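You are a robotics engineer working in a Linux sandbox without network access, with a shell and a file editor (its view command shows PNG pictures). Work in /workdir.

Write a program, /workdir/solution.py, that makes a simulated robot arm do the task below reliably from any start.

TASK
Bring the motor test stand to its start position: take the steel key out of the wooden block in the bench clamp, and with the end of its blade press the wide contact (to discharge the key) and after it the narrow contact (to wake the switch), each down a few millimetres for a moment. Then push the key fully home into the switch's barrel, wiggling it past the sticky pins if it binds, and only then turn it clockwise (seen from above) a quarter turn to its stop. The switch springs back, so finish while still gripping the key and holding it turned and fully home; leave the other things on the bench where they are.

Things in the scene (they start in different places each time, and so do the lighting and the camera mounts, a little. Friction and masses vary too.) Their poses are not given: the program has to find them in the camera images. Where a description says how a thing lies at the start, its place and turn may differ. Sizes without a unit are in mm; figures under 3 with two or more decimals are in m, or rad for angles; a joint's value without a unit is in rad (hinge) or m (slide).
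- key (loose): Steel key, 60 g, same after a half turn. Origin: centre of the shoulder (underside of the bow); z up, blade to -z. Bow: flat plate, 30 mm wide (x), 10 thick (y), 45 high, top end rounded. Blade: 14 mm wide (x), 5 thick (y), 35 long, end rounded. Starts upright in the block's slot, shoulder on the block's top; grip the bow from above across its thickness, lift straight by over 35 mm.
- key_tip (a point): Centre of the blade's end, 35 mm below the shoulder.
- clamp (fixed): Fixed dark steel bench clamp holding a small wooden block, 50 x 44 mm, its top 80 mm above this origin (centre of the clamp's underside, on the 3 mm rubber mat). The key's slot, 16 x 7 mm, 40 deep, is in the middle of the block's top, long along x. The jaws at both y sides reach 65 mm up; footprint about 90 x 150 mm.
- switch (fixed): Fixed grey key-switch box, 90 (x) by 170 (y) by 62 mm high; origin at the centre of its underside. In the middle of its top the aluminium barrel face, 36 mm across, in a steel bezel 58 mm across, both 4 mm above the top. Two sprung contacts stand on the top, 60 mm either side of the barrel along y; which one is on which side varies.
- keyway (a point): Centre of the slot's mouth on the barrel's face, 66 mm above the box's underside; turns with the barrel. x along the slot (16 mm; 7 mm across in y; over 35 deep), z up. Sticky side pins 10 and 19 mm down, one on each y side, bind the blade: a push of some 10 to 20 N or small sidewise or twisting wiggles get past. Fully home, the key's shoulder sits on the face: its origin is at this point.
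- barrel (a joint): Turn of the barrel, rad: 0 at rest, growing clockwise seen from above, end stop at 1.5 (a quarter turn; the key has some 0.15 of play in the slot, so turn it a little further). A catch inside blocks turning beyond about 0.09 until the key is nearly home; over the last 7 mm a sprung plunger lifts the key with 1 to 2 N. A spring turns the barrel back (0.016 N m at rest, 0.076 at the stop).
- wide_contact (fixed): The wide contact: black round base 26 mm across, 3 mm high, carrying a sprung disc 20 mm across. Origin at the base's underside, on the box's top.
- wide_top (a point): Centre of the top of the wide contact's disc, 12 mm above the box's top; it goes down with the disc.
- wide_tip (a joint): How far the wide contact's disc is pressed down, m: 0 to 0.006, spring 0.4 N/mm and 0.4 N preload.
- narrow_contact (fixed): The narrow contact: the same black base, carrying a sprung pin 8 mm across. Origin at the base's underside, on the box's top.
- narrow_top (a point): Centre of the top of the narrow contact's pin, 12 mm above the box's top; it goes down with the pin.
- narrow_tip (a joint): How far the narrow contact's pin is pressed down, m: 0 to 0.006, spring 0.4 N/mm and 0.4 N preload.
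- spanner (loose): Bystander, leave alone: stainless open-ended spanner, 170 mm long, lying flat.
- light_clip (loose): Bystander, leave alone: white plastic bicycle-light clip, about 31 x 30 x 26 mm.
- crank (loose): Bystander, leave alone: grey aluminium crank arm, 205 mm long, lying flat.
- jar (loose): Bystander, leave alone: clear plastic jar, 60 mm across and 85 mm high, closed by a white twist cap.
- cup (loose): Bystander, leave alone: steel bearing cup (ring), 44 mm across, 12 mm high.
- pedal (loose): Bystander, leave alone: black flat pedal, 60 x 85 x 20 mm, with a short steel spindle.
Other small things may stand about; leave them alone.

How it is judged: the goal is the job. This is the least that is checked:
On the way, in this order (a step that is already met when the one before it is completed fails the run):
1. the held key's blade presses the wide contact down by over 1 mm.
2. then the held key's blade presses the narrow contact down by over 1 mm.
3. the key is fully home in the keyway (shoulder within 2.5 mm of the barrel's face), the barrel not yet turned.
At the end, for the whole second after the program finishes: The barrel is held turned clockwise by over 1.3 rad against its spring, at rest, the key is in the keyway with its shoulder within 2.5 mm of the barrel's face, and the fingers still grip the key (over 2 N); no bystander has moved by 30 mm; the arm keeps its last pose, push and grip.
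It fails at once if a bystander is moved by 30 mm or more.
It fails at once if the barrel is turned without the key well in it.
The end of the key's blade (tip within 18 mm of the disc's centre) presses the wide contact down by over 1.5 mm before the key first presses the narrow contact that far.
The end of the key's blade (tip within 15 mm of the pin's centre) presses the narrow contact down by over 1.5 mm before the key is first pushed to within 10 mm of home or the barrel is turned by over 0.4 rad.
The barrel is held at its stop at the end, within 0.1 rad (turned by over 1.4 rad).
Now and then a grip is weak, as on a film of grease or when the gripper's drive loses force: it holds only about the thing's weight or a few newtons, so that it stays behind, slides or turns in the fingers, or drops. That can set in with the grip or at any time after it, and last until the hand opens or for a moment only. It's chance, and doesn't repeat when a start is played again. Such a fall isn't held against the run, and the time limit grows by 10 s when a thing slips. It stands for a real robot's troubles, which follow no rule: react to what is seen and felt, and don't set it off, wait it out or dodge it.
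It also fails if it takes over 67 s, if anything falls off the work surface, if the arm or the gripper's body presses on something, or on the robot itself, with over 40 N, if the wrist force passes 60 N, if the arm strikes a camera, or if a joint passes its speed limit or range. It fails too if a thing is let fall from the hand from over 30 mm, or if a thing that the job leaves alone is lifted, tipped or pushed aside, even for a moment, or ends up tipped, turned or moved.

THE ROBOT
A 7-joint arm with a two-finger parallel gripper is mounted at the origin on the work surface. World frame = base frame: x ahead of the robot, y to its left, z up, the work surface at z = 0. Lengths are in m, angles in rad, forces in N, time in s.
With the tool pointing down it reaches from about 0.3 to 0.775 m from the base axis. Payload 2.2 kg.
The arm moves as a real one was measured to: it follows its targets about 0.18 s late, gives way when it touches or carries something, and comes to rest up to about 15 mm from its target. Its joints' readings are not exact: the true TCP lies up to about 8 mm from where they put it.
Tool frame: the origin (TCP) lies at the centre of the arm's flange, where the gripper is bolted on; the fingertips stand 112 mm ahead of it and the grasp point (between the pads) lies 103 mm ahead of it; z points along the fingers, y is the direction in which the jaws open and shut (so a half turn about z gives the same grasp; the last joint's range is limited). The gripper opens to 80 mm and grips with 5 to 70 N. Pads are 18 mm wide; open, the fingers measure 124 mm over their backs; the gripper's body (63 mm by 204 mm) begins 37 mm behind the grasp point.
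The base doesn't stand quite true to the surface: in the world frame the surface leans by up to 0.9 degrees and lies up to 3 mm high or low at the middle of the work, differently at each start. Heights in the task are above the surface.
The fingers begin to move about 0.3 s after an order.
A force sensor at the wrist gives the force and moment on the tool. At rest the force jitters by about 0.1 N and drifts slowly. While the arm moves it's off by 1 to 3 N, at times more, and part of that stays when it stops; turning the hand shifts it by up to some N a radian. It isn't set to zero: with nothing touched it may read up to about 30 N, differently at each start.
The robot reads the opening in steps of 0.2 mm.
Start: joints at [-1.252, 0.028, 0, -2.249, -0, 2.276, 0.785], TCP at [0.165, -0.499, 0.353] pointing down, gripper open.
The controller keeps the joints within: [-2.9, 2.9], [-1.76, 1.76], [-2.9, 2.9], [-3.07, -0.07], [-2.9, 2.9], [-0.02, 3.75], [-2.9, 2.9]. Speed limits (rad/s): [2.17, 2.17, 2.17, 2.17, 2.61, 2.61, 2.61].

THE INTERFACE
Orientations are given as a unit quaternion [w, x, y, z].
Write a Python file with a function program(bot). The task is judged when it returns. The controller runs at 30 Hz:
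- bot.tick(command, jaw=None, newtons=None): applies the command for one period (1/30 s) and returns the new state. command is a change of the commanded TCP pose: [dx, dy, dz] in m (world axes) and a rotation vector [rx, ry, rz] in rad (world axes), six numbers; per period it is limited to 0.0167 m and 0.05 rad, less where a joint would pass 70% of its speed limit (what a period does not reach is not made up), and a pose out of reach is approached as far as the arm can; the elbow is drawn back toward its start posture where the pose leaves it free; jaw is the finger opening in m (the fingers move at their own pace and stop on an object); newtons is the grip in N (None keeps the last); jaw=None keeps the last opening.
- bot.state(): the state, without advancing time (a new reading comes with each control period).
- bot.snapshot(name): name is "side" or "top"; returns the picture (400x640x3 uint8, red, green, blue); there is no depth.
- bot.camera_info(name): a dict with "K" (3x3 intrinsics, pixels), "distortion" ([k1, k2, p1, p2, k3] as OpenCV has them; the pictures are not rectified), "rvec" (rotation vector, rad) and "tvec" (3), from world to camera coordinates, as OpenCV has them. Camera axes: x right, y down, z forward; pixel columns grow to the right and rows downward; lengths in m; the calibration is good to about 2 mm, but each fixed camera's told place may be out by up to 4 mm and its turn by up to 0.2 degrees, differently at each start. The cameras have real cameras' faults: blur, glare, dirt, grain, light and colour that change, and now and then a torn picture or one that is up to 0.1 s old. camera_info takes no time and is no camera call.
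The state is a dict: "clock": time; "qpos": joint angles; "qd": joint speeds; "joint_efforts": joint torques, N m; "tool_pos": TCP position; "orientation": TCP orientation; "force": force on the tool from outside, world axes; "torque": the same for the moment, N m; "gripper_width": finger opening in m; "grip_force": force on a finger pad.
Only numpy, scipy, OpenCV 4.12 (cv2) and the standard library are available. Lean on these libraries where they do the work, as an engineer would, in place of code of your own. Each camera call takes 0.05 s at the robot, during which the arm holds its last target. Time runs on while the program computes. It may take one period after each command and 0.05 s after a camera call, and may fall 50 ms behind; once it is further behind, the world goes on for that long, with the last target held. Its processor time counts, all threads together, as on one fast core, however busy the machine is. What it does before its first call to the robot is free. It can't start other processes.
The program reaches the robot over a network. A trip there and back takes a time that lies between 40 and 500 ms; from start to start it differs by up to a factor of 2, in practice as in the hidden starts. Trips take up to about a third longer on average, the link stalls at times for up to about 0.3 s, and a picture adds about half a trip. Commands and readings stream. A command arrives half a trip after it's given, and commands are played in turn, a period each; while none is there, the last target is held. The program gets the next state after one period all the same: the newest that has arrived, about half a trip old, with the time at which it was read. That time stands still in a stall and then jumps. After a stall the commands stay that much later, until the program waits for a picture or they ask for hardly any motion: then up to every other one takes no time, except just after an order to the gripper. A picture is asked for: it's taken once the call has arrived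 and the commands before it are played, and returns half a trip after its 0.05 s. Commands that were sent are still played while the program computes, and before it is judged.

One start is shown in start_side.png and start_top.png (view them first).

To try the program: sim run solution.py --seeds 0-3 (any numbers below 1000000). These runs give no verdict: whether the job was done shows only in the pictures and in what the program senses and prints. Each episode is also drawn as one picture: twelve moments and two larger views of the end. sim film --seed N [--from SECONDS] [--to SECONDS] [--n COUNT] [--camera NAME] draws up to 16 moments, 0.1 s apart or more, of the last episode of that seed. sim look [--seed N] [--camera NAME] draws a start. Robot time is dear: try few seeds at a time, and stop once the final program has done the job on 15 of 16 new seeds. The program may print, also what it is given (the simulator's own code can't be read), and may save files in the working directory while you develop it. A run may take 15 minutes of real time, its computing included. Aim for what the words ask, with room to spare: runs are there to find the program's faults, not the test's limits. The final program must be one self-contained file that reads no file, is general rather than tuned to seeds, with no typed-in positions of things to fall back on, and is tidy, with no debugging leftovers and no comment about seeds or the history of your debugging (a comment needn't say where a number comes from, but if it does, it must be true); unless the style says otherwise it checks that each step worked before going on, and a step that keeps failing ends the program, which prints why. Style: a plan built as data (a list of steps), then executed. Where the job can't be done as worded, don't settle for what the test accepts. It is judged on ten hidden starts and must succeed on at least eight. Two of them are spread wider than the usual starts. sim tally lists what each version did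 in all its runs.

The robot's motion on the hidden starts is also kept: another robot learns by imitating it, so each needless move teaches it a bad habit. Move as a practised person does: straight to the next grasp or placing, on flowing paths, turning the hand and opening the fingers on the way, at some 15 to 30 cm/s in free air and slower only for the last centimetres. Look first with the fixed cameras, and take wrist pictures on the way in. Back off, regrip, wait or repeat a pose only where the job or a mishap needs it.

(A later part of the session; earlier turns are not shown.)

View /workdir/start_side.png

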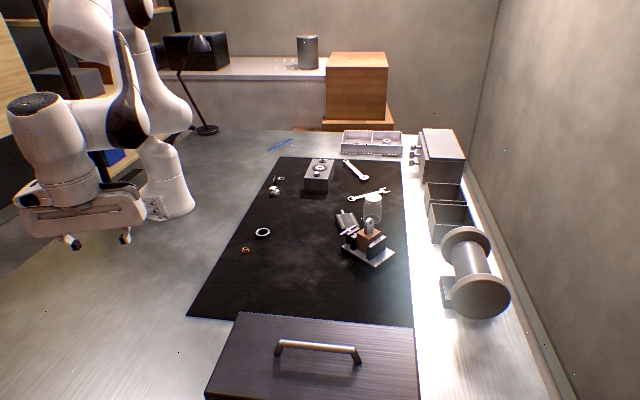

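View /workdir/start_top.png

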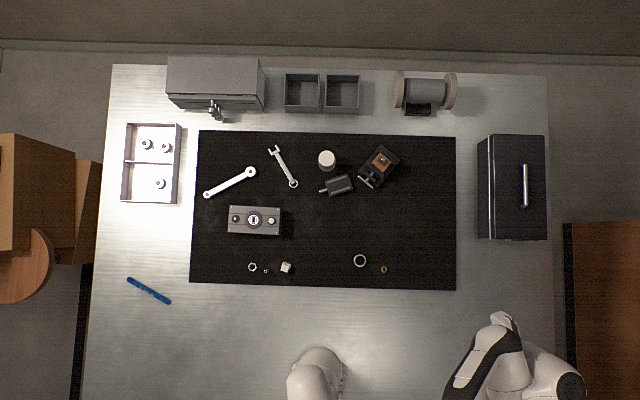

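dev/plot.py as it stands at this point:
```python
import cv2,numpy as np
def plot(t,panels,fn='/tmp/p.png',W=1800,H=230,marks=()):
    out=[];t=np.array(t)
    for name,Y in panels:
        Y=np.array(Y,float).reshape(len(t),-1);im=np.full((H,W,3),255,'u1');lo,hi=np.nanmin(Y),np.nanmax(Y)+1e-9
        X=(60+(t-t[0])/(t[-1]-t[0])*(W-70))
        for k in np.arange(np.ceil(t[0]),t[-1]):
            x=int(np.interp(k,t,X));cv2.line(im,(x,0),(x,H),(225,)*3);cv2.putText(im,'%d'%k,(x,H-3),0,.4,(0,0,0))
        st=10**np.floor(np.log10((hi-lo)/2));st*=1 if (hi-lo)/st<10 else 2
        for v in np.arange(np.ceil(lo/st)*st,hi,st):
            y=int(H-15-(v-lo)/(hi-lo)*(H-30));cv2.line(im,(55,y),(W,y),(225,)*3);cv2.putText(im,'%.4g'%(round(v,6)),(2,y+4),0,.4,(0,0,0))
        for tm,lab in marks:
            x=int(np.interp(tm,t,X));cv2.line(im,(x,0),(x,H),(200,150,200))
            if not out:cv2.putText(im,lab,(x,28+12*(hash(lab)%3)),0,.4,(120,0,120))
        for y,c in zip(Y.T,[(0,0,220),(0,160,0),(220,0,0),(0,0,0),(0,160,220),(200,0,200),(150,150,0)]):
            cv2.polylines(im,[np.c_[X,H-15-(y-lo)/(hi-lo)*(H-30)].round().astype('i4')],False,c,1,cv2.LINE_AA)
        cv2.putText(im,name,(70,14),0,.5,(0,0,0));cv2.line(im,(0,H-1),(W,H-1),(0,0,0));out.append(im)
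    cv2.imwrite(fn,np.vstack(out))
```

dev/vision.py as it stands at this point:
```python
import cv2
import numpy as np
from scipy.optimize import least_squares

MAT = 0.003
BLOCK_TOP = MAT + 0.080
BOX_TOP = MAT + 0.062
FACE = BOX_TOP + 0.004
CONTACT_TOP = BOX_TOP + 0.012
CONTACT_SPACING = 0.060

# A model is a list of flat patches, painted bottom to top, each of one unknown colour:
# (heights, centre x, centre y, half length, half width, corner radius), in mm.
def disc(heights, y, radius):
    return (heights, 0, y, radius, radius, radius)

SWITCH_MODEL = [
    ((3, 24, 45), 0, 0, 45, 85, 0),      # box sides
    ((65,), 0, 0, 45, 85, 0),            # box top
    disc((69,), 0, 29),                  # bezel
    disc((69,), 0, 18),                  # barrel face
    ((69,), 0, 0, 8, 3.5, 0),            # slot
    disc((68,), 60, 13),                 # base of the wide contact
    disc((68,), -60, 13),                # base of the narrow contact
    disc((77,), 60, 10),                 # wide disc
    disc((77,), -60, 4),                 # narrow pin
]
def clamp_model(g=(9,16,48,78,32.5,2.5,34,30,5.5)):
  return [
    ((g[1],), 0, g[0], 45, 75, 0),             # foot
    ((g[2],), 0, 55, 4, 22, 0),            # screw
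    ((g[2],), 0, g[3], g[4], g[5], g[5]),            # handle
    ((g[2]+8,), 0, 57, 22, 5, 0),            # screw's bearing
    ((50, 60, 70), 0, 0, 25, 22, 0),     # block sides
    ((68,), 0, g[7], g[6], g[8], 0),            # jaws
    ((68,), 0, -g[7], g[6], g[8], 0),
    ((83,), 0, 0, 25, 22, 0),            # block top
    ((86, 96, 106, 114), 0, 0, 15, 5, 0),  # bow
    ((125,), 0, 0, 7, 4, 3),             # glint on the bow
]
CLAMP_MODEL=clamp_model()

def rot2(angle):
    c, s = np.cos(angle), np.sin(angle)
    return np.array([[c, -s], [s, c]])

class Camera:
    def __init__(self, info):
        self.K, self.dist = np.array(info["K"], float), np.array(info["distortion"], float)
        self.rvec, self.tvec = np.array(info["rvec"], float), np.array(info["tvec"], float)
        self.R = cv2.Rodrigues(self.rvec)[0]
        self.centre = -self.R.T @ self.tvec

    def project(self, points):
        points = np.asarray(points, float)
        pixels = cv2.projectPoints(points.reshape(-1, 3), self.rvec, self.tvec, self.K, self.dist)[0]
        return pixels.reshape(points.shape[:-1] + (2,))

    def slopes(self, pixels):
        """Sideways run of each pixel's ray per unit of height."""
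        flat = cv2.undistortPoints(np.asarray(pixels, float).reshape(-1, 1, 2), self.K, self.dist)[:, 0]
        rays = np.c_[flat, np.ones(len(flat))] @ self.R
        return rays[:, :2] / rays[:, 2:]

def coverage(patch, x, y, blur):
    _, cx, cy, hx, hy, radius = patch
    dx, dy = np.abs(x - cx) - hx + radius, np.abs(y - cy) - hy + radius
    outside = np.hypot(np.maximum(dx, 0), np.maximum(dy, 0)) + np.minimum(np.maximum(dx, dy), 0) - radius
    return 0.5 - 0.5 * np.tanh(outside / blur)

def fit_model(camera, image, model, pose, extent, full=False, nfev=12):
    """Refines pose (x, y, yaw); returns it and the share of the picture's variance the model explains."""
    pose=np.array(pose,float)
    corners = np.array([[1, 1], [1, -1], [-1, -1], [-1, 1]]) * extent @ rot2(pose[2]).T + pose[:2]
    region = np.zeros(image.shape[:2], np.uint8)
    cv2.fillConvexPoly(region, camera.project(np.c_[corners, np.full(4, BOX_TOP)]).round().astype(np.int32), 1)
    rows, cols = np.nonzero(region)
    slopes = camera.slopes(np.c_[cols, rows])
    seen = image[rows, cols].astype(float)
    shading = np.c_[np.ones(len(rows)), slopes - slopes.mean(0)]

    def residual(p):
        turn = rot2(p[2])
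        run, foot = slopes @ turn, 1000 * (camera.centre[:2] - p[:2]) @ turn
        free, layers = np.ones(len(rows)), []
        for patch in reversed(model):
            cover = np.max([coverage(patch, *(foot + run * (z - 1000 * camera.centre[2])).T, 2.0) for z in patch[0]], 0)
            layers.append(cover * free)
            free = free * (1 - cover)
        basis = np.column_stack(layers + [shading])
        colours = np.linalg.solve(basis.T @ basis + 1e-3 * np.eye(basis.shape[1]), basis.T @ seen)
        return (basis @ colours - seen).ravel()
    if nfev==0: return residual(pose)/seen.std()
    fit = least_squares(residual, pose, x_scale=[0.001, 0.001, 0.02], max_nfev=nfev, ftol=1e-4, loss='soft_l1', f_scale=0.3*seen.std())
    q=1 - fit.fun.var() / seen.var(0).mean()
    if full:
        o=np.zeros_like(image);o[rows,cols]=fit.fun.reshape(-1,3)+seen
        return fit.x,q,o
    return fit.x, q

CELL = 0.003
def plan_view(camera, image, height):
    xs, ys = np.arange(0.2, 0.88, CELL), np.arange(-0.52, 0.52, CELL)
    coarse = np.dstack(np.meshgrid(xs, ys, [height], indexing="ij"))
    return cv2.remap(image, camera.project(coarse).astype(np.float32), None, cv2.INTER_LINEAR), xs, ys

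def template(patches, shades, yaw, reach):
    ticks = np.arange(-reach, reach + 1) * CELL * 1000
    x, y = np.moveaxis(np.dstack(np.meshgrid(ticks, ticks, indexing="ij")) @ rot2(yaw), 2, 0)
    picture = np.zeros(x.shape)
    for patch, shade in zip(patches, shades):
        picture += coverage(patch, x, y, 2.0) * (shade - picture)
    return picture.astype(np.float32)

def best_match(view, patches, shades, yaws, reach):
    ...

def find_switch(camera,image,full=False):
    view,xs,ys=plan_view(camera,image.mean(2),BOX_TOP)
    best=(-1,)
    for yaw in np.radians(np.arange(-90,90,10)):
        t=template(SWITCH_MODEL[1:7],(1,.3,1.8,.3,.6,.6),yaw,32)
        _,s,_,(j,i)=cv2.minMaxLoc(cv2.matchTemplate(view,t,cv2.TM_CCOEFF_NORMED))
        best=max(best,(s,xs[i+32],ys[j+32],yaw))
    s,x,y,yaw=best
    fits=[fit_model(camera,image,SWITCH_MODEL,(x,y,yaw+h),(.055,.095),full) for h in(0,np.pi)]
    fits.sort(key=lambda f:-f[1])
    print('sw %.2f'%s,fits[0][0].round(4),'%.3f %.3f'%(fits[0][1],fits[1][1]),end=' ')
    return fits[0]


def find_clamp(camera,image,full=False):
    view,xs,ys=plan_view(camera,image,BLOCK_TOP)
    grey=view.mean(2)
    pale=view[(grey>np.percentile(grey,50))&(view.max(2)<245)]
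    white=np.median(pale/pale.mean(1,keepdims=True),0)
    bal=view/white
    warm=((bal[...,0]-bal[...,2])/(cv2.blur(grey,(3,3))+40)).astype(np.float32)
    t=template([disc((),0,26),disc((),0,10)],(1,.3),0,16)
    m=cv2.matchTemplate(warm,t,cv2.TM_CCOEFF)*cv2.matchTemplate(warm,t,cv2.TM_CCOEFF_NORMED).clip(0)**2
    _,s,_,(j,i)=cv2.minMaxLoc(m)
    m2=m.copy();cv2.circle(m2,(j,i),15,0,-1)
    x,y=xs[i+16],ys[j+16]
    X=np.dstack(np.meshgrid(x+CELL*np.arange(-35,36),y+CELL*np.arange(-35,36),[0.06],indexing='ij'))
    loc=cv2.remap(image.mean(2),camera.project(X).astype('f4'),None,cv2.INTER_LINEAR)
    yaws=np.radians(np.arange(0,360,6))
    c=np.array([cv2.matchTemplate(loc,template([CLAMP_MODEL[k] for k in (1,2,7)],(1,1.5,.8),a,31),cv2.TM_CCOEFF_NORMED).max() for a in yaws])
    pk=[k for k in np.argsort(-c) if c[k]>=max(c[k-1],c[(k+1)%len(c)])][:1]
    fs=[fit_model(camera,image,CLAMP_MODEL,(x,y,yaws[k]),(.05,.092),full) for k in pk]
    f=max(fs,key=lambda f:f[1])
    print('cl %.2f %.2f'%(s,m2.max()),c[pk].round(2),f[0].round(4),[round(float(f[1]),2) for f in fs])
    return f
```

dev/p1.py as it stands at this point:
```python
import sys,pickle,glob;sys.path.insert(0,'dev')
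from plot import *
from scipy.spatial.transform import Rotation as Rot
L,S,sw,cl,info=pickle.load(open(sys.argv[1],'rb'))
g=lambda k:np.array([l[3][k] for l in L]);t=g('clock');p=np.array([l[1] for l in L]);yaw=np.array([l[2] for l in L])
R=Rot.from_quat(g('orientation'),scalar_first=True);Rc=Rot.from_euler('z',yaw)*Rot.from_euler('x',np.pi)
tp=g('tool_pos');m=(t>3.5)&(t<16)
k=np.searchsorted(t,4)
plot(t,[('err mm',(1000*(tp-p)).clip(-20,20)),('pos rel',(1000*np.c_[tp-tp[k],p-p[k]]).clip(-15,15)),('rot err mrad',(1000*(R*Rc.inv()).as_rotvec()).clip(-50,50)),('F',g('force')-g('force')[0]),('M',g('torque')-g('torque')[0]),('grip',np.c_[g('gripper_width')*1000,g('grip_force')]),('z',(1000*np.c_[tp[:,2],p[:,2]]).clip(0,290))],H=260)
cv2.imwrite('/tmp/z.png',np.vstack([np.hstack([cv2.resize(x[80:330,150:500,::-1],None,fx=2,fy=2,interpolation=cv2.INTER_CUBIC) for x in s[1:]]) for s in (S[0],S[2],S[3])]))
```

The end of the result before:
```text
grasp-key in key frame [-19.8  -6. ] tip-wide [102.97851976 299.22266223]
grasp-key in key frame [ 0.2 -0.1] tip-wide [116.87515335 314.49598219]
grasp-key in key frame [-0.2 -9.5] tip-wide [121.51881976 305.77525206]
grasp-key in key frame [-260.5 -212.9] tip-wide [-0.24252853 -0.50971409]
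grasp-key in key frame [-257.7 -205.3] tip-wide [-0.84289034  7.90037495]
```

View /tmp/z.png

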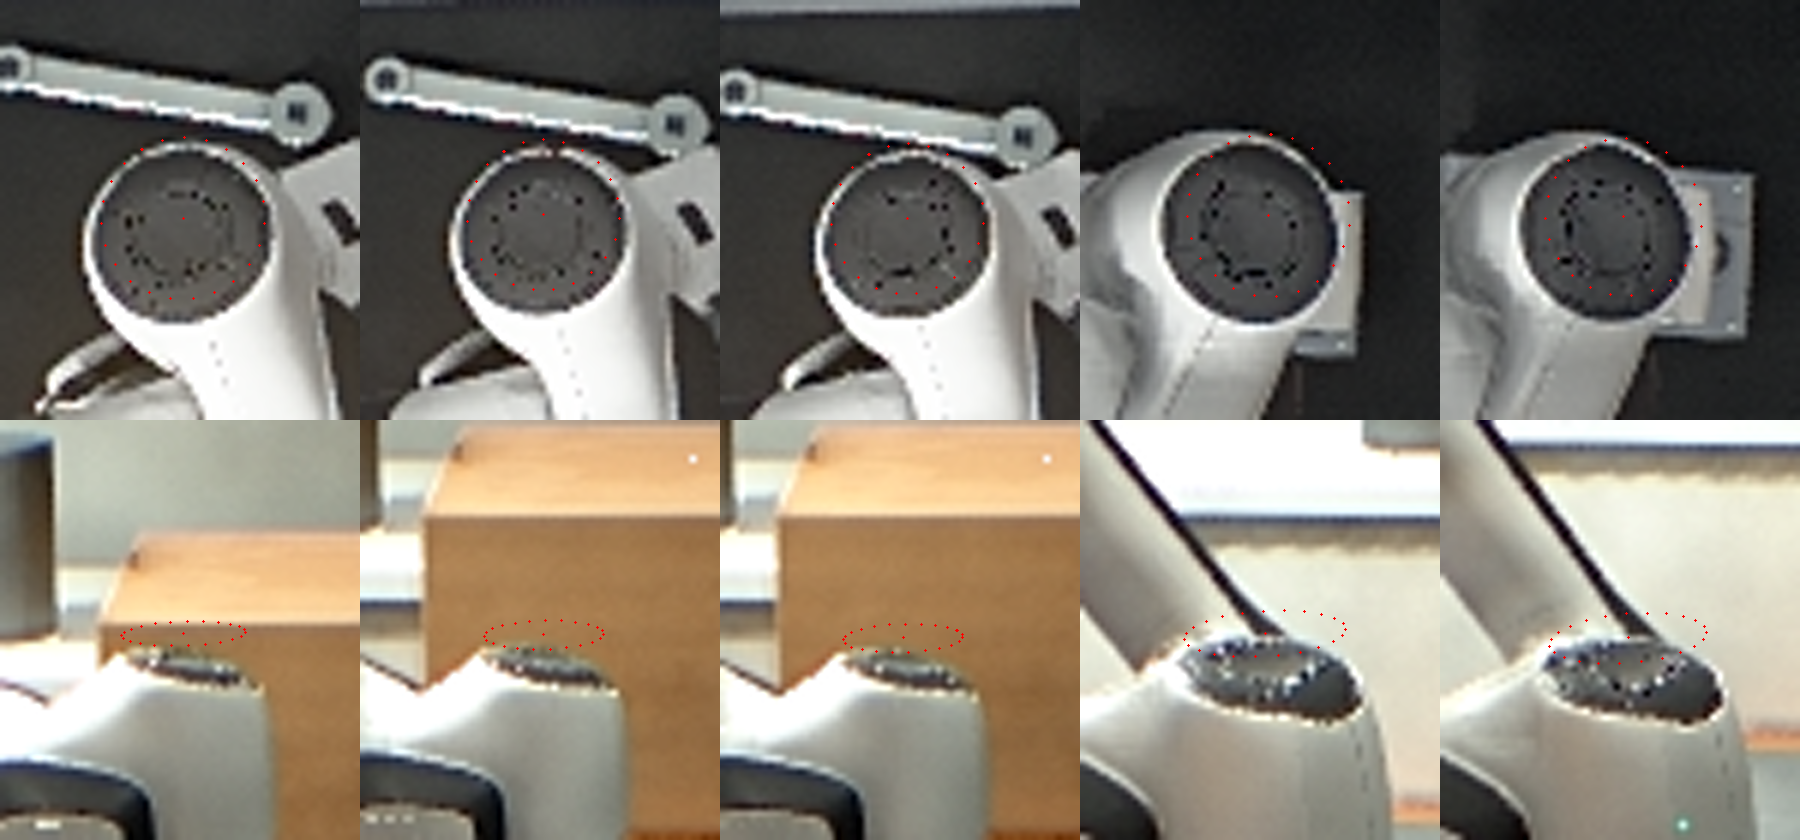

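```bash
cd /workdir; cat > solution.py <<'E'
"""Key switch: take the key, press the wide and the narrow contact, insert the key and turn it."""
from collections import deque, namedtuple

import cv2
import numpy as np
from scipy.optimize import least_squares
from scipy.spatial.transform import Rotation

DT = 1 / 30
UP = np.array([0.0, 0.0, 1.0])

# The things, m. Heights are above the work surface.
MAT = 0.003
BLOCK_TOP = MAT + 0.080
BOX_TOP = MAT + 0.062
FACE = BOX_TOP + 0.004
CONTACT_TOP = BOX_TOP + 0.012
CONTACT_SPACING = 0.060
CONTACT_PRELOAD, CONTACT_RATE = 0.4, 400.0    # N, N/m
BLADE = 0.035
BOW_THICKNESS = 0.010
SLOT_PLAY = 0.001
BARREL_STOP, KEY_PLAY = 1.5, 0.15             # rad

# The hand.
GRASP_POINT = 0.103                           # ahead of the flange
SENSOR_BEHIND_FLANGE = 0.107
GRIP_HEIGHT = 0.026                           # grasp point above the key's shoulder
JAW_OPEN = 0.050
GRIP_FORCE = 65.0


class StepFailed(Exception):
    """A step's check did not pass."""


def rot2(angle):
    c, s = np.cos(angle), np.sin(angle)
    return np.array([[c, -s], [s, c]])


def axes(yaw):
    """The x and y axes of a frame turned by yaw about the vertical."""
    c, s = np.cos(yaw), np.sin(yaw)
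    return np.array([c, s, 0.0]), np.array([-s, c, 0.0])


# ---------------------------------------------------------------- vision

# A thing's look from above is a list of flat patches, painted in order, each of one unknown
# colour. Sizes in mm; a patch with several heights stands for a prism.
Patch = namedtuple("Patch", "heights y half_x half_y radius", defaults=[0])


def disc(height, y, radius):
    return Patch((height,), y, radius, radius, radius)


SWITCH_MODEL = {
    "sides": Patch((3, 24, 45), 0, 45, 85),
    "top": Patch((65,), 0, 45, 85),
    "bezel": disc(69, 0, 29),
    "barrel": disc(69, 0, 18),
    "slot": Patch((69,), 0, 8, 3.5),
    "wide base": disc(68, 60, 13),
    "narrow base": disc(68, -60, 13),
    "wide disc": disc(77, 60, 10),
    "narrow pin": disc(77, -60, 4),
}
CLAMP_MODEL = {
    "foot": Patch((16,), 9, 45, 75),
    "screw": Patch((48,), 55, 4, 22),
    "handle": Patch((48,), 78, 32.5, 2.5, 2.5),
    "bearing": Patch((56,), 57, 22, 5),
    "block sides": Patch((50, 60, 70), 0, 25, 22),
    "moving jaw": Patch((68,), 30, 34, 5.5),
    "fixed jaw": Patch((68,), -30, 34, 5.5),
    "block top": Patch((83,), 0, 25, 22),
    "bow": Patch((86, 96, 106, 114), 0, 15, 5),
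    "glint": Patch((125,), 0, 7, 4, 3),
}
SWITCH_SHADES = {"top": 1.0, "bezel": 0.3, "barrel": 1.8, "slot": 0.3, "wide base": 0.6, "narrow base": 0.6}
CLAMP_SHADES = {"screw": 1.0, "handle": 1.5, "block top": 0.8}
CELL = 0.003
SEARCH_X, SEARCH_Y = np.arange(0.2, 0.88, CELL), np.arange(-0.52, 0.52, CELL)


class Camera:
    def __init__(self, info):
        self.K, self.dist, self.rvec, self.tvec = (
            np.array(info[name], float) for name in ("K", "distortion", "rvec", "tvec"))
        self.R = cv2.Rodrigues(self.rvec)[0]
        self.centre = -self.R.T @ self.tvec

    def project(self, points):
        points = np.asarray(points, float)
        pixels = cv2.projectPoints(points.reshape(-1, 3), self.rvec, self.tvec, self.K, self.dist)[0]
        return pixels.reshape(points.shape[:-1] + (2,))

    def rays(self, pixels):
        flat = cv2.undistortPoints(np.asarray(pixels, float).reshape(-1, 1, 2), self.K, self.dist)[:, 0]
        return np.c_[flat, np.ones(len(flat))] @ self.R

    def plan_view(self, image, xs, ys, height):
        """The picture resampled on a level grid: rows along x, columns along y."""
        grid = np.dstack(np.meshgrid(xs, ys, [height], indexing="ij"))
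        return cv2.remap(image, self.project(grid).astype(np.float32), None, cv2.INTER_LINEAR)


def coverage(patch, x, y):
    """How much of each point the patch covers, its edge blurred as the camera blurs it."""
    dx = np.abs(x) - patch.half_x + patch.radius
    dy = np.abs(y - patch.y) - patch.half_y + patch.radius
    outside = np.hypot(np.maximum(dx, 0), np.maximum(dy, 0)) + np.minimum(np.maximum(dx, dy), 0)
    return 0.5 - 0.5 * np.tanh((outside - patch.radius) / 2.0)


def template(model, shades, yaw, reach):
    ticks = np.arange(-reach, reach + 1) * CELL * 1000
    x, y = np.moveaxis(np.dstack(np.meshgrid(ticks, ticks, indexing="ij")) @ rot2(yaw), 2, 0)
    picture = np.zeros(x.shape)
    for name, shade in shades.items():
        picture += coverage(model[name], x, y) * (shade - picture)
    return picture.astype(np.float32)


def best_match(view, xs, ys, model, shades, yaws, reach):
    """The (x, y, yaw) at which the model's template fits a plan view best."""
    matches = []
    for yaw in yaws:
        scores = cv2.matchTemplate(view, template(model, shades, yaw, reach), cv2.TM_CCOEFF_NORMED)
        _, score, _, (col, row) = cv2.minMaxLoc(scores)
        matches.append((score, xs[row + reach], ys[col + reach], yaw))
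    return np.array(max(matches)[1:])


def fit_model(camera, image, model, pose, extent):
    """Refines a pose (x, y, yaw); returns the share of the picture's variance explained, and the pose."""
    corners = np.array([[1, 1], [1, -1], [-1, -1], [-1, 1]]) * extent @ rot2(pose[2]).T + pose[:2]
    region = np.zeros(image.shape[:2], np.uint8)
    cv2.fillConvexPoly(region, camera.project(np.c_[corners, np.full(4, BOX_TOP)]).round().astype(np.int32), 1)
    rows, cols = np.nonzero(region)
    rays = camera.rays(np.c_[cols, rows])
    slopes = rays[:, :2] / rays[:, 2:]
    seen = image[rows, cols].astype(float)
    shading = np.c_[np.ones(len(rows)), slopes - slopes.mean(0)]

    def residual(p):
        run, foot = slopes @ rot2(p[2]), 1000 * (camera.centre[:2] - p[:2]) @ rot2(p[2])
        uncovered, layers = np.ones(len(rows)), []
        for patch in reversed(model.values()):
            cover = np.max([coverage(patch, *(foot + run * (z - 1000 * camera.centre[2])).T)
                            for z in patch.heights], axis=0)
            layers.append(cover * uncovered)
            uncovered = uncovered * (1 - cover)
        basis = np.column_stack(layers + [shading])
        colours = np.linalg.solve(basis.T @ basis + 1e-3 * np.eye(basis.shape[1]), basis.T @ seen)
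        return (basis @ colours - seen).ravel()

    fit = least_squares(residual, pose, x_scale=[0.001, 0.001, 0.02], max_nfev=12, ftol=1e-4,
                        loss="soft_l1", f_scale=0.3 * seen.std())
    return 1 - fit.fun.var() / seen.var(0).mean(), fit.x


def find_switch(camera, image):
    """The switch's (x, y, yaw), with the wide contact on its +y side."""
    view = camera.plan_view(image.mean(2), SEARCH_X, SEARCH_Y, BOX_TOP)
    rough = best_match(view, SEARCH_X, SEARCH_Y, SWITCH_MODEL, SWITCH_SHADES, np.radians(range(-90, 90, 10)), 32)
    (worse, _), (quality, pose) = sorted(
        (fit_model(camera, image, SWITCH_MODEL, rough + [0, 0, turn], (0.055, 0.095)) for turn in (0, np.pi)),
        key=lambda fit: fit[0])
    if quality < 0.6:
        raise StepFailed("the switch is not to be seen")
    if quality - worse < 0.004:
        raise StepFailed("the two contacts cannot be told apart")
    return pose


def find_clamp(camera, image):
    """The clamp's (x, y, yaw): its block is found by the wood's colour, its turn by the screw's handle."""
    view = camera.plan_view(image, SEARCH_X, SEARCH_Y, BLOCK_TOP)
    grey = view.mean(2)
    pale = view[(grey > np.median(grey)) & (view.max(2) < 250)]
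    balanced = view / np.median(pale / pale.mean(1, keepdims=True), axis=0)
    warmth = ((balanced[..., 0] - balanced[..., 2]) / (cv2.blur(grey, (3, 3)) + 40)).astype(np.float32)
    ring = template({"wood": disc(0, 0, 26), "key": disc(0, 0, 10)}, {"wood": 1.0, "key": 0.3}, 0, 16)
    scores = (cv2.matchTemplate(warmth, ring, cv2.TM_CCOEFF)
              * cv2.matchTemplate(warmth, ring, cv2.TM_CCOEFF_NORMED).clip(0) ** 2)
    col, row = cv2.minMaxLoc(scores)[3]
    around = CELL * np.arange(-35, 36)
    xs, ys = SEARCH_X[row + 16] + around, SEARCH_Y[col + 16] + around
    near = camera.plan_view(image.mean(2), xs, ys, 0.06)
    yaw = best_match(near, xs, ys, CLAMP_MODEL, CLAMP_SHADES, np.radians(range(0, 360, 6)), 31)[2]
    quality, pose = fit_model(camera, image, CLAMP_MODEL, np.array([xs[35], ys[35], yaw]), (0.05, 0.092))
    if quality < 0.4:
        raise StepFailed("the clamp is not to be seen")
    return pose


# ---------------------------------------------------------------- the arm

# Modified Denavit-Hartenberg table (a, d, alpha), and the joints' impedance law and dry friction.
LINKS = [(0, 0.333, 0), (0, 0, -np.pi / 2), (0, 0.316, np.pi / 2), (0.0825, 0, np.pi / 2),
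         (-0.0825, 0.384, -np.pi / 2), (0, 0, np.pi / 2), (0.088, 0, np.pi / 2)]
JOINT_STIFFNESS = np.diag([40.0, 30, 50, 25, 35, 25, 10])
TOOL_STIFFNESS = np.diag([400.0, 400, 400, 15, 15, 15])
JOINT_FRICTION = np.array([0.5, 1.1, 0.35, 0.9, 0.85, 0.52, 0.45])
LAST_JOINT_LIMIT = 2.9
DELAY_TICKS, LAG = 5, 0.11                    # from a command to its effect in the readings


def link_frames(q):
    frame, frames = np.eye(4), []
    for (a, d, alpha), angle in zip(LINKS, q):
        ca, sa, c, s = np.cos(alpha), np.sin(alpha), np.cos(angle), np.sin(angle)
        frame = frame @ [[c, -s, 0, a], [s * ca, c * ca, -sa, -sa * d], [s * sa, c * sa, ca, ca * d], [0, 0, 0, 1]]
        frames.append(frame)
    return np.array(frames)


def jacobian(frames, point):
    spins = frames[:, :3, 2]
    return np.vstack([np.cross(spins, point - frames[:, :3, 3]).T, spins.T])


def pointing_down(yaw):
    return Rotation.from_euler("xz", [np.pi, yaw])


def ease(u):
    return 0.5 - 0.5 * np.cos(np.pi * np.clip(u, 0, 1))


class Arm:
    """Steers the point where the held key's tip is, the hand pointing down.

    The goal is (x, y, z, yaw). The arm is soft and its joints stick, so the commanded pose leads
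    the goal by the give that friction and a wanted push will cause, plus an integrated trim.
    """

    def __init__(self, bot):
        self.bot = bot
        self.tip_in_hand = np.array([0.0, 0.0, GRASP_POINT + GRIP_HEIGHT + BLADE])
        self.wrenches = deque(maxlen=30)
        self.zero = np.zeros(6)
        self.trim = np.zeros(6)
        self.friction = np.zeros(7)
        self.watch = None
        self.read(bot.state())
        self.commanded = self.state["tool_pos"].copy(), self.turn
        self.set_goal(np.r_[self.tip, np.arctan2(*self.turn.apply([1, 0, 0])[1::-1])])

    def read(self, state):
        self.state = state
        self.turn = Rotation.from_quat(state["orientation"], scalar_first=True)
        self.tip = state["tool_pos"] + self.turn.apply(self.tip_in_hand)
        self.wrenches.append(np.r_[state["force"], state["torque"]])

    def set_goal(self, goal):
        self.goal = np.array(goal, float)
        self.expected = deque([self.goal] * (DELAY_TICKS + 1), maxlen=DELAY_TICKS + 1)

    @property
    def yaw(self):
        return self.goal[3] + (self.turn * pointing_down(self.goal[3]).inv()).as_rotvec()[2]

    def wrench(self, ticks=3):
        return np.mean(list(self.wrenches)[-ticks:], axis=0) - self.zero

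    def tare(self, ticks=5):
        self.zero = np.median(list(self.wrenches)[-ticks:], axis=0)

    def side_force(self):
        """The level force on the key, taken from the moment, which is the quieter signal."""
        moment = self.wrench()[3:]
        return np.array([-moment[1], moment[0], 0]) / (SENSOR_BEHIND_FLANGE + self.tip_in_hand[2])

    def step(self, goal=None, push=0.0, hold=(1, 1, 1, 1), jaw=None):
        """One period. push is a downward force; hold says which of the goal's parts are servoed."""
        goal = self.goal if goal is None else np.array(goal, float)
        rate, self.goal = (goal - self.goal) / DT, goal
        self.expected.append(self.expected[-1] + (goal - self.expected[-1]) * DT / (LAG + DT))
        due = self.expected[0]
        error = np.r_[due[:3] - self.tip, (pointing_down(due[3]) * self.turn.inv()).as_rotvec()]
        error *= np.insert(hold, 3, [1, 1])
        ahead = np.insert(goal - self.expected[-1] + 0.15 * rate, 3, [0, 0])

        frames = link_frames(self.state["qpos"])
        at_tip, at_flange = jacobian(frames, self.tip), jacobian(frames, self.state["tool_pos"])
        wanted = np.linalg.pinv(at_tip) @ (error + ahead - [0, 0, 0.0005 * push, 0, 0, 0] * (push > 0))
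        self.friction += 0.5 * (JOINT_FRICTION * np.tanh(wanted / 0.003) - self.friction)
        stiffness = at_flange.T @ TOOL_STIFFNESS @ at_flange + JOINT_STIFFNESS
        lead = at_tip @ np.linalg.solve(stiffness, self.friction - push * at_tip[2]) + self.trim

        turn = Rotation.from_rotvec(lead[3:]) * pointing_down(goal[3])
        shift = goal[:3] + lead[:3] - turn.apply(self.tip_in_hand) - self.commanded[0]
        spin = (turn * self.commanded[1].inv()).as_rotvec()
        shift *= 0.016 / max(0.016, np.linalg.norm(shift))
        spin *= 0.048 / max(0.048, np.linalg.norm(spin))
        self.commanded = self.commanded[0] + shift, Rotation.from_rotvec(spin) * self.commanded[1]
        clock = self.state["clock"]
        self.read(self.bot.tick(np.r_[shift, spin], jaw, None if jaw is None else GRIP_FORCE))

        under_way = goal - due
        if self.state["clock"] > clock:
            calm = np.exp(-np.sum((under_way / [0.008, 0.008, 0.015, 0.04]) ** 2))
            self.trim += 1.5 * DT * calm * np.clip(error, *np.outer([-1, 1], [0.005] * 3 + [0.02] * 3))
        if self.watch:
            self.watch()

    def travel(self, goal, over=None, speed=0.24, jaw=None):
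        """Rises to the height `over`, crosses and comes down on the goal, in one blended stroke."""
        start, goal = self.goal, np.array(goal, float)
        over = max(start[2], goal[2]) if over is None else over
        change = goal - start
        swing = np.arctan2(goal[1], goal[0]) - np.arctan2(start[1], start[0])
        span = np.linalg.norm(change[:2])
        cross = max(0.3 + span / speed, abs(change[3]) / 0.88, abs(change[3] - swing) / 1.0)
        first, last = over - start[2], goal[2] - over
        rise = 0.25 + abs(first) / 0.18 if first > 0 else cross
        fall = 0.3 + abs(last) / 0.15
        cross_at = 0.55 * rise if first > 0.002 else 0.0
        fall_at = cross_at + cross - min(0.45 * fall, 0.3 * cross)
        middle = (start[:2] + goal[:2]) / 2
        bulge = middle * max(0.0, 0.40 / np.linalg.norm(middle) - 1) * min(1.0, span / 0.5) ** 2
        for t in np.arange(DT, fall_at + fall + DT, DT):
            u = ease((t - cross_at) / cross)
            point = start + u * change
            point[:2] += 4 * u * (1 - u) * bulge
            point[2] = start[2] + first * ease(t / rise) + last * ease((t - fall_at) / fall)
            self.step(point, jaw=jaw if u > 0.1 else None)

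    def settle(self, tolerance, seconds=1.5):
        """Waits, no longer than need be, for the tip to be over its goal."""
        for _ in range(round(seconds / DT)):
            off = self.goal[:3] - self.tip
            if np.linalg.norm(off[:2]) < tolerance and abs(off[2]) < 0.003:
                return
            self.step()


# ---------------------------------------------------------------- the job

class Job:
    def __init__(self, bot):
        self.bot, self.arm = bot, Arm(bot)
        self.offset = np.zeros(3)             # from the camera's world to the arm's
        self.tops = {}

    def on_switch(self, along, height):
        return np.r_[self.switch[:2], height] + along * axes(self.switch[2])[1] + self.offset

    def look(self):
        camera = Camera(self.bot.camera_info("top"))
        image = np.mean([self.bot.snapshot("top") for _ in range(2)], axis=0).astype(np.float32)
        self.switch, self.clamp = find_switch(camera, image), find_clamp(camera, image)
        self.choose_yaws()

    def choose_yaws(self):
        def options(pose, turn):
            bearing = np.arctan2(pose[1], pose[0])
            yaws = pose[2] + np.pi * np.arange(-4, 4)
            joint = bearing - yaws + np.pi / 4
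            return yaws[(joint > 0.08 - LAST_JOINT_LIMIT) & (joint + turn < LAST_JOINT_LIMIT - 0.08)]
        pairs = [(a, b) for a in options(self.clamp, 0) for b in options(self.switch, BARREL_STOP + KEY_PLAY + 0.05)]
        self.grasp_yaw, self.slot_yaw = min(pairs, key=lambda p: abs(p[0] - self.arm.goal[3]) + 2 * abs(p[1] - p[0]))

    def grasp(self):
        arm = self.arm
        seat = np.r_[self.clamp[:2], BLOCK_TOP - BLADE]
        arm.travel(np.r_[seat, self.grasp_yaw], over=seat[2] + 0.06, jaw=JAW_OPEN)
        arm.settle(0.002)
        arm.tare(3)
        for tick in range(60):
            arm.step(hold=(1, 1, 1, 1) if tick < 8 else (0, 0, 1, 1), jaw=0.0)
            if arm.state["gripper_width"] < BOW_THICKNESS + 0.002:
                break
        for _ in range(3):
            arm.step(hold=(0, 0, 1, 1))
        across = axes(self.grasp_yaw)[1]
        centre = arm.tip + across * SLOT_PLAY * np.clip(arm.side_force() @ across, -1, 1)
        self.offset = centre - seat
        print('grasp', self.offset @ across, self.offset, arm.side_force() @ across)
        arm.set_goal(np.r_[centre, self.grasp_yaw])
        self.offset = (self.offset @ across) * across + self.offset[2] * UP
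        self.bot.note('grasp', centre)

    def press(self, name, along):
        arm = self.arm
        margin = 0.005 if self.tops else 0.011
        top = self.on_switch(along, CONTACT_TOP)
        if self.tops:
            arm.travel(np.r_[top + margin * UP, self.slot_yaw], over=top[2] + 0.012)
        else:
            for u in ease(np.arange(1, 16) / 15):
                pass
            start = arm.goal
            for u in ease(np.arange(1, 22) / 21)[:15]:
                arm.step(start + [0, 0, 0.06 * u, 0])
            arm.travel(np.r_[top + margin * UP, self.slot_yaw], over=BLOCK_TOP + 0.035)
        arm.settle(0.0015)
        self.bot.note('hover', arm.tip)
        for _ in range(3):
            arm.step(arm.goal - [0, 0, 0.015 * DT, 0])
        arm.tare(4)
        firm = 0
        while firm < 3:
            force = arm.wrench()[2]
            due = force + 240 * (arm.expected[0][2] - arm.goal[2]) * (force > 0.7)
            speed = 0.015 if force < 0.7 else 0.008 * (due < 1.9)
            arm.step(arm.goal - [0, 0, speed * DT, 0], hold=(1, 1, 0, 1))
            firm = firm + 1 if force > 1.5 else 0
            if arm.goal[2] < top[2] - 0.03:
                raise StepFailed("nothing felt")
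        height = arm.tip[2] + (arm.wrench()[2] - CONTACT_PRELOAD) / CONTACT_RATE
        print(name, 'dz', height - top[2], arm.wrench(), arm.tip - top)
        self.tops[name] = height
        self.offset[2] += np.mean(list(self.tops.values())) - top[2]

    def find_slot(self):
        arm = self.arm
        mouth = self.on_switch(0, FACE)
        along, across = axes(self.slot_yaw)
        arm.travel(np.r_[mouth + 0.004 * UP, self.slot_yaw], over=mouth[2] + 0.018)
        arm.settle(0.001)
        arm.tare(3)
        while arm.wrench(2)[2] < 1.5 and arm.tip[2] > mouth[2] - 0.004:
            arm.step(arm.goal - [0, 0, 0.018 * DT, 0], hold=(1, 1, 0, 1))
        face = arm.tip[2]
        print('face', face - mouth[2])
        self.face = mouth[2]
        if face < mouth[2] - 0.003:
            return
        self.face = face
        trim = arm.trim.copy()
        arm.set_goal(np.r_[arm.goal[:2], face, self.slot_yaw])
        for x, y in [(0, 4), (0, -7), (0, 9), (7, 9), (7, -9), (-7, -9), (-7, 9)]:
            corner = mouth + (x * along + y * across) / 1000
            heading = (corner - arm.goal[:3]) * [1, 1, 0]
            heading /= np.linalg.norm(heading)
            while (corner - arm.tip) @ heading > 0.001:
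                go = 0.012 * DT * ((corner - arm.goal[:3]) @ heading > -0.002)
                arm.step(arm.goal + np.r_[go * heading, 0], push=3.5, hold=(1, 1, 0, 1))
                if arm.tip[2] < face - 0.0015:
                    arm.trim = trim
                    print('slot at', (arm.tip - mouth) @ along, (arm.tip - mouth) @ across)
                    return
        raise StepFailed("no slot")

    def insert(self):
        arm = self.arm
        arm.set_goal(np.r_[arm.tip, self.slot_yaw])
        push, depths = 4.0, deque(maxlen=6)
        for tick in range(240):
            depth = self.face - arm.tip[2]
            depths.append(depth)
            stuck = len(depths) == 6 and depth - depths[0] < 0.001
            if stuck and depth > BLADE - 0.002 and arm.wrench()[2] > 5:
                print('home', depth, arm.wrench())
                self.bot.note('home', arm.tip)
                return
            push = min(push + 12 * DT, 22) if stuck else max(push - 20 * DT, 5)
            goal = arm.goal.copy()
            goal[:2] += 0.0015 * DT * arm.side_force()[:2]
            goal[2] = max(goal[2] - 0.04 * DT, arm.tip[2] - 0.008, self.face - BLADE - 0.001)
            goal[3] = self.slot_yaw + 0.06 * np.clip((push - 8) / 4, 0, 1) * np.sin(2 * np.pi * 2 * tick * DT)
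            arm.step(goal, push=push, hold=(0, 0, 0, 1))
        raise StepFailed("not home")

    def turn(self):
        arm = self.arm
        start = arm.goal[3]
        rest = arm.wrench(5)[5]
        while True:
            turned = self.slot_yaw - arm.goal[3]
            torque = arm.wrench(2)[5] - rest
            if torque > 0.35 or turned > 1.85:
                break
            rate = np.clip(min(0.3 + 6 * abs(turned), 3 * (BARREL_STOP + KEY_PLAY - turned)), 0.12, 1.2)
            goal = arm.goal - [0, 0, 0, rate * DT]
            goal[:2] += 0.002 * DT * arm.side_force()[:2]
            arm.step(goal, push=6, hold=(0, 0, 0, 0))
        for _ in range(12):
            arm.step(push=6, hold=(0, 0, 0, 0))
        print('turned', self.slot_yaw - arm.yaw, arm.wrench(), self.face - arm.tip[2], arm.state['gripper_width'], arm.state['qpos'][6])
        self.bot.note('turned', arm.tip)


def program(bot):
    job = Job(bot)
    bot.job = job
    plan = [("look", job.look, ()), ("grasp", job.grasp, ()),
            ("wide", job.press, ("wide", CONTACT_SPACING)), ("narrow", job.press, ("narrow", -CONTACT_SPACING)),
            ("slot", job.find_slot, ()), ("insert", job.insert, ()), ("turn", job.turn, ())]
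    for name, action, args in plan:
        bot.note(name)
        action(*args)
E
cat > dev/wrap_body.py <<'E'

import pickle as _pk, traceback as _tb
_program=program
class _Bot:
    SNAP=True
    def __init__(s,b): s.b=b;s.L=[];s.N=[];s.S=[];s.job=None;s.last=b.state()
    def state(s): return s.b.state()
    def camera_info(s,n): return s.b.camera_info(n)
    def snapshot(s,n):
        im=s.b.snapshot(n);s.S.append((n,'prog',s.last,s.b.state(),im));return im
    def tick(s,c,jaw=None,newtons=None):
        st=s.last=s.b.tick(c,jaw,newtons);a=s.job.arm
        s.L.append((st,a.goal.copy(),a.expected[0].copy(),a.trim.copy(),a.zero.copy(),np.array(c),a.tip_in_hand.copy()));return st
    def note(s,n,v=None):
        s.N.append((s.last['clock'],n,None if v is None else np.array(v),s.last))
        if s.SNAP and n in('look','grasp','hover','home') and (v is not None or n=='look'):
            for c in('top','side'):
                if n=='look' and c=='top':continue
                im=s.b.snapshot(c);s.S.append((c,n,s.last,s.b.state(),im))
def program(bot):
    b=_Bot(bot)
    try:_program(b)
    except Exception:print(_tb.format_exc())
    info={n:bot.camera_info(n) for n in('top','side')}
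    fn='/workdir/data/r_%08d.pkl'%(int(abs(info['top']['tvec'][0])*1e8)%10**8)
    _pk.dump(dict(L=b.L,N=b.N,S=b.S,info=info,sw=b.job.switch,cl=b.job.clamp,gy=b.job.grasp_yaw,sy=b.job.slot_yaw),open(fn,'wb'));print(fn)
E
cat > dev/go.sh <<'E'
cd /workdir; (echo "import numpy as _n; _n.set_printoptions(precision=4,suppress=True)"; cat solution.py dev/wrap_body.py) > dev/run.py; sim run dev/run.py --seeds $1 > /tmp/out.log
python3 - <<'P'
import re,os
t=open('/tmp/out.log').read()
for blk in re.split(r'(?m)^(?=seed \d+: )',t):
    m=re.match(r'seed (\d+): ',blk);f=re.search(r'/workdir/data/r_\d+.pkl',blk)
    if m and f: os.replace(f[0],f'/workdir/data/run{m[1]}.pkl')
print(re.sub(r'(?m)^.*(data/r_|printed:).*\n','',t).replace('(forces smoothed over 0.04 s; joint_speed as a share of its limit)',''))
P
E
cat > dev/p2.py <<'E'
import sys,pickle;sys.path.insert(0,'dev')
from plot import *
from scipy.spatial.transform import Rotation as Rot
d=pickle.load(open(f'data/run{sys.argv[1]}.pkl','rb'));L=d['L']
t0,t1=(float(sys.argv[2]),float(sys.argv[3])) if len(sys.argv)>2 else (0,99)
L=[l for l in L if t0<=l[0]['clock']<=t1]
g=lambda k:np.array([l[0][k] for l in L]);c=lambda i:np.array([l[i] for l in L]);t=g('clock')
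R=Rot.from_quat(g('orientation'),scalar_first=True);tip=g('tool_pos')+R.apply(c(6));due=c(2);goal=c(1)
Rc=Rot.from_euler('z',due[:,3])*Rot.from_euler('x',np.pi);W=np.c_[g('force'),g('torque')]-c(4);W[np.all(c(4)==0,1)]=0
Rs=Rot.from_euler('z',-d['sy']);rel=lambda p:(1000*Rs.apply(p-np.r_[d['sw'][:2],0])[:,:2]).clip(-20,20)
plot(t,[('tip-due mm',(1000*(tip-due[:,:3])).clip(-8,8)),('rot err mrad',(1000*(R*Rc.inv()).as_rotvec()).clip(-40,40)),('F',W[:,:3]),('M',W[:,3:]),('z tip/goal',(1000*np.c_[tip[:,2],goal[:,2]]).clip(0,125)),('xy in slot frame tip(r,g) goal',np.c_[rel(tip),rel(goal[:,:3])]),('trim',1000*c(3)),('grip',np.c_[g('gripper_width')*1000,g('grip_force')])],marks=[(n[0],n[1]) for n in d['N'] if t0<=n[0]<=t1])
E
bash dev/go.sh 1-1; python3 dev/p2.py 1
```

View /tmp/p.png

```text
seed 1: ran (2.05 s, 0.24 s of it while the program computed)
  peaks : {'wrist_N': 0.05, 'joint_speed': 0.0}
    Traceback (most recent call last):
      File "/workdir/dev/run.py", line 520, in program
        try:_program(b)
            ~~~~~~~~^^^
      File "/workdir/dev/run.py", line 498, in program
        action(*args)
        ~~~~~~^^^^^^^
      File "/workdir/dev/run.py", line 372, in grasp
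        arm.travel(np.r_[seat, self.grasp_yaw], over=seat[2] + 0.06, jaw=JAW_OPEN)
        ~~~~~~~~~~^^^^^^^^^^^^^^^^^^^^^^^^^^^^^^^^^^^^^^^^^^^^^^^^^^^^^^^^^^^^^^^^
      File "/workdir/dev/run.py", line 332, in travel
        self.step(point, jaw=jaw if u > 0.1 else None)
        ~~~~~~~~~^^^^^^^^^^^^^^^^^^^^^^^^^^^^^^^^^^^^^
      File "/workdir/dev/run.py", line 291, in step
        wanted = np.linalg.pinv(at_tip) @ (error + ahead - [0, 0, 0.0005 * push, 0, 0, 0] * (push > 0))
                                           ~~~~~~~~~~~~~~^~~~~~~~~~~~~~~~~~~~~~~~~~~~~~~~~~~~~~~~~~~~~
    ValueError: operands could not be broadcast together with shapes (6,) (0,) 
    
1 run

Traceback (most recent call last):
  File "/workdir/dev/p2.py", line 8, in <module>
    R=Rot.from_quat(g('orientation'),scalar_first=True);tip=g('tool_pos')+R.apply(c(6));due=c(2);goal=c(1)
  File "scipy/spatial/transform/_rotation.pyx", line 1012, in scipy.spatial.transform._rotation.Rotation.from_quat
  File "scipy/spatial/transform/_rotation.pyx", line 850, in scipy.spatial.transform._rotation.Rotation.__init__
ValueError: Expected `quat` to have shape (4,) or (N, 4), got (0,).
```

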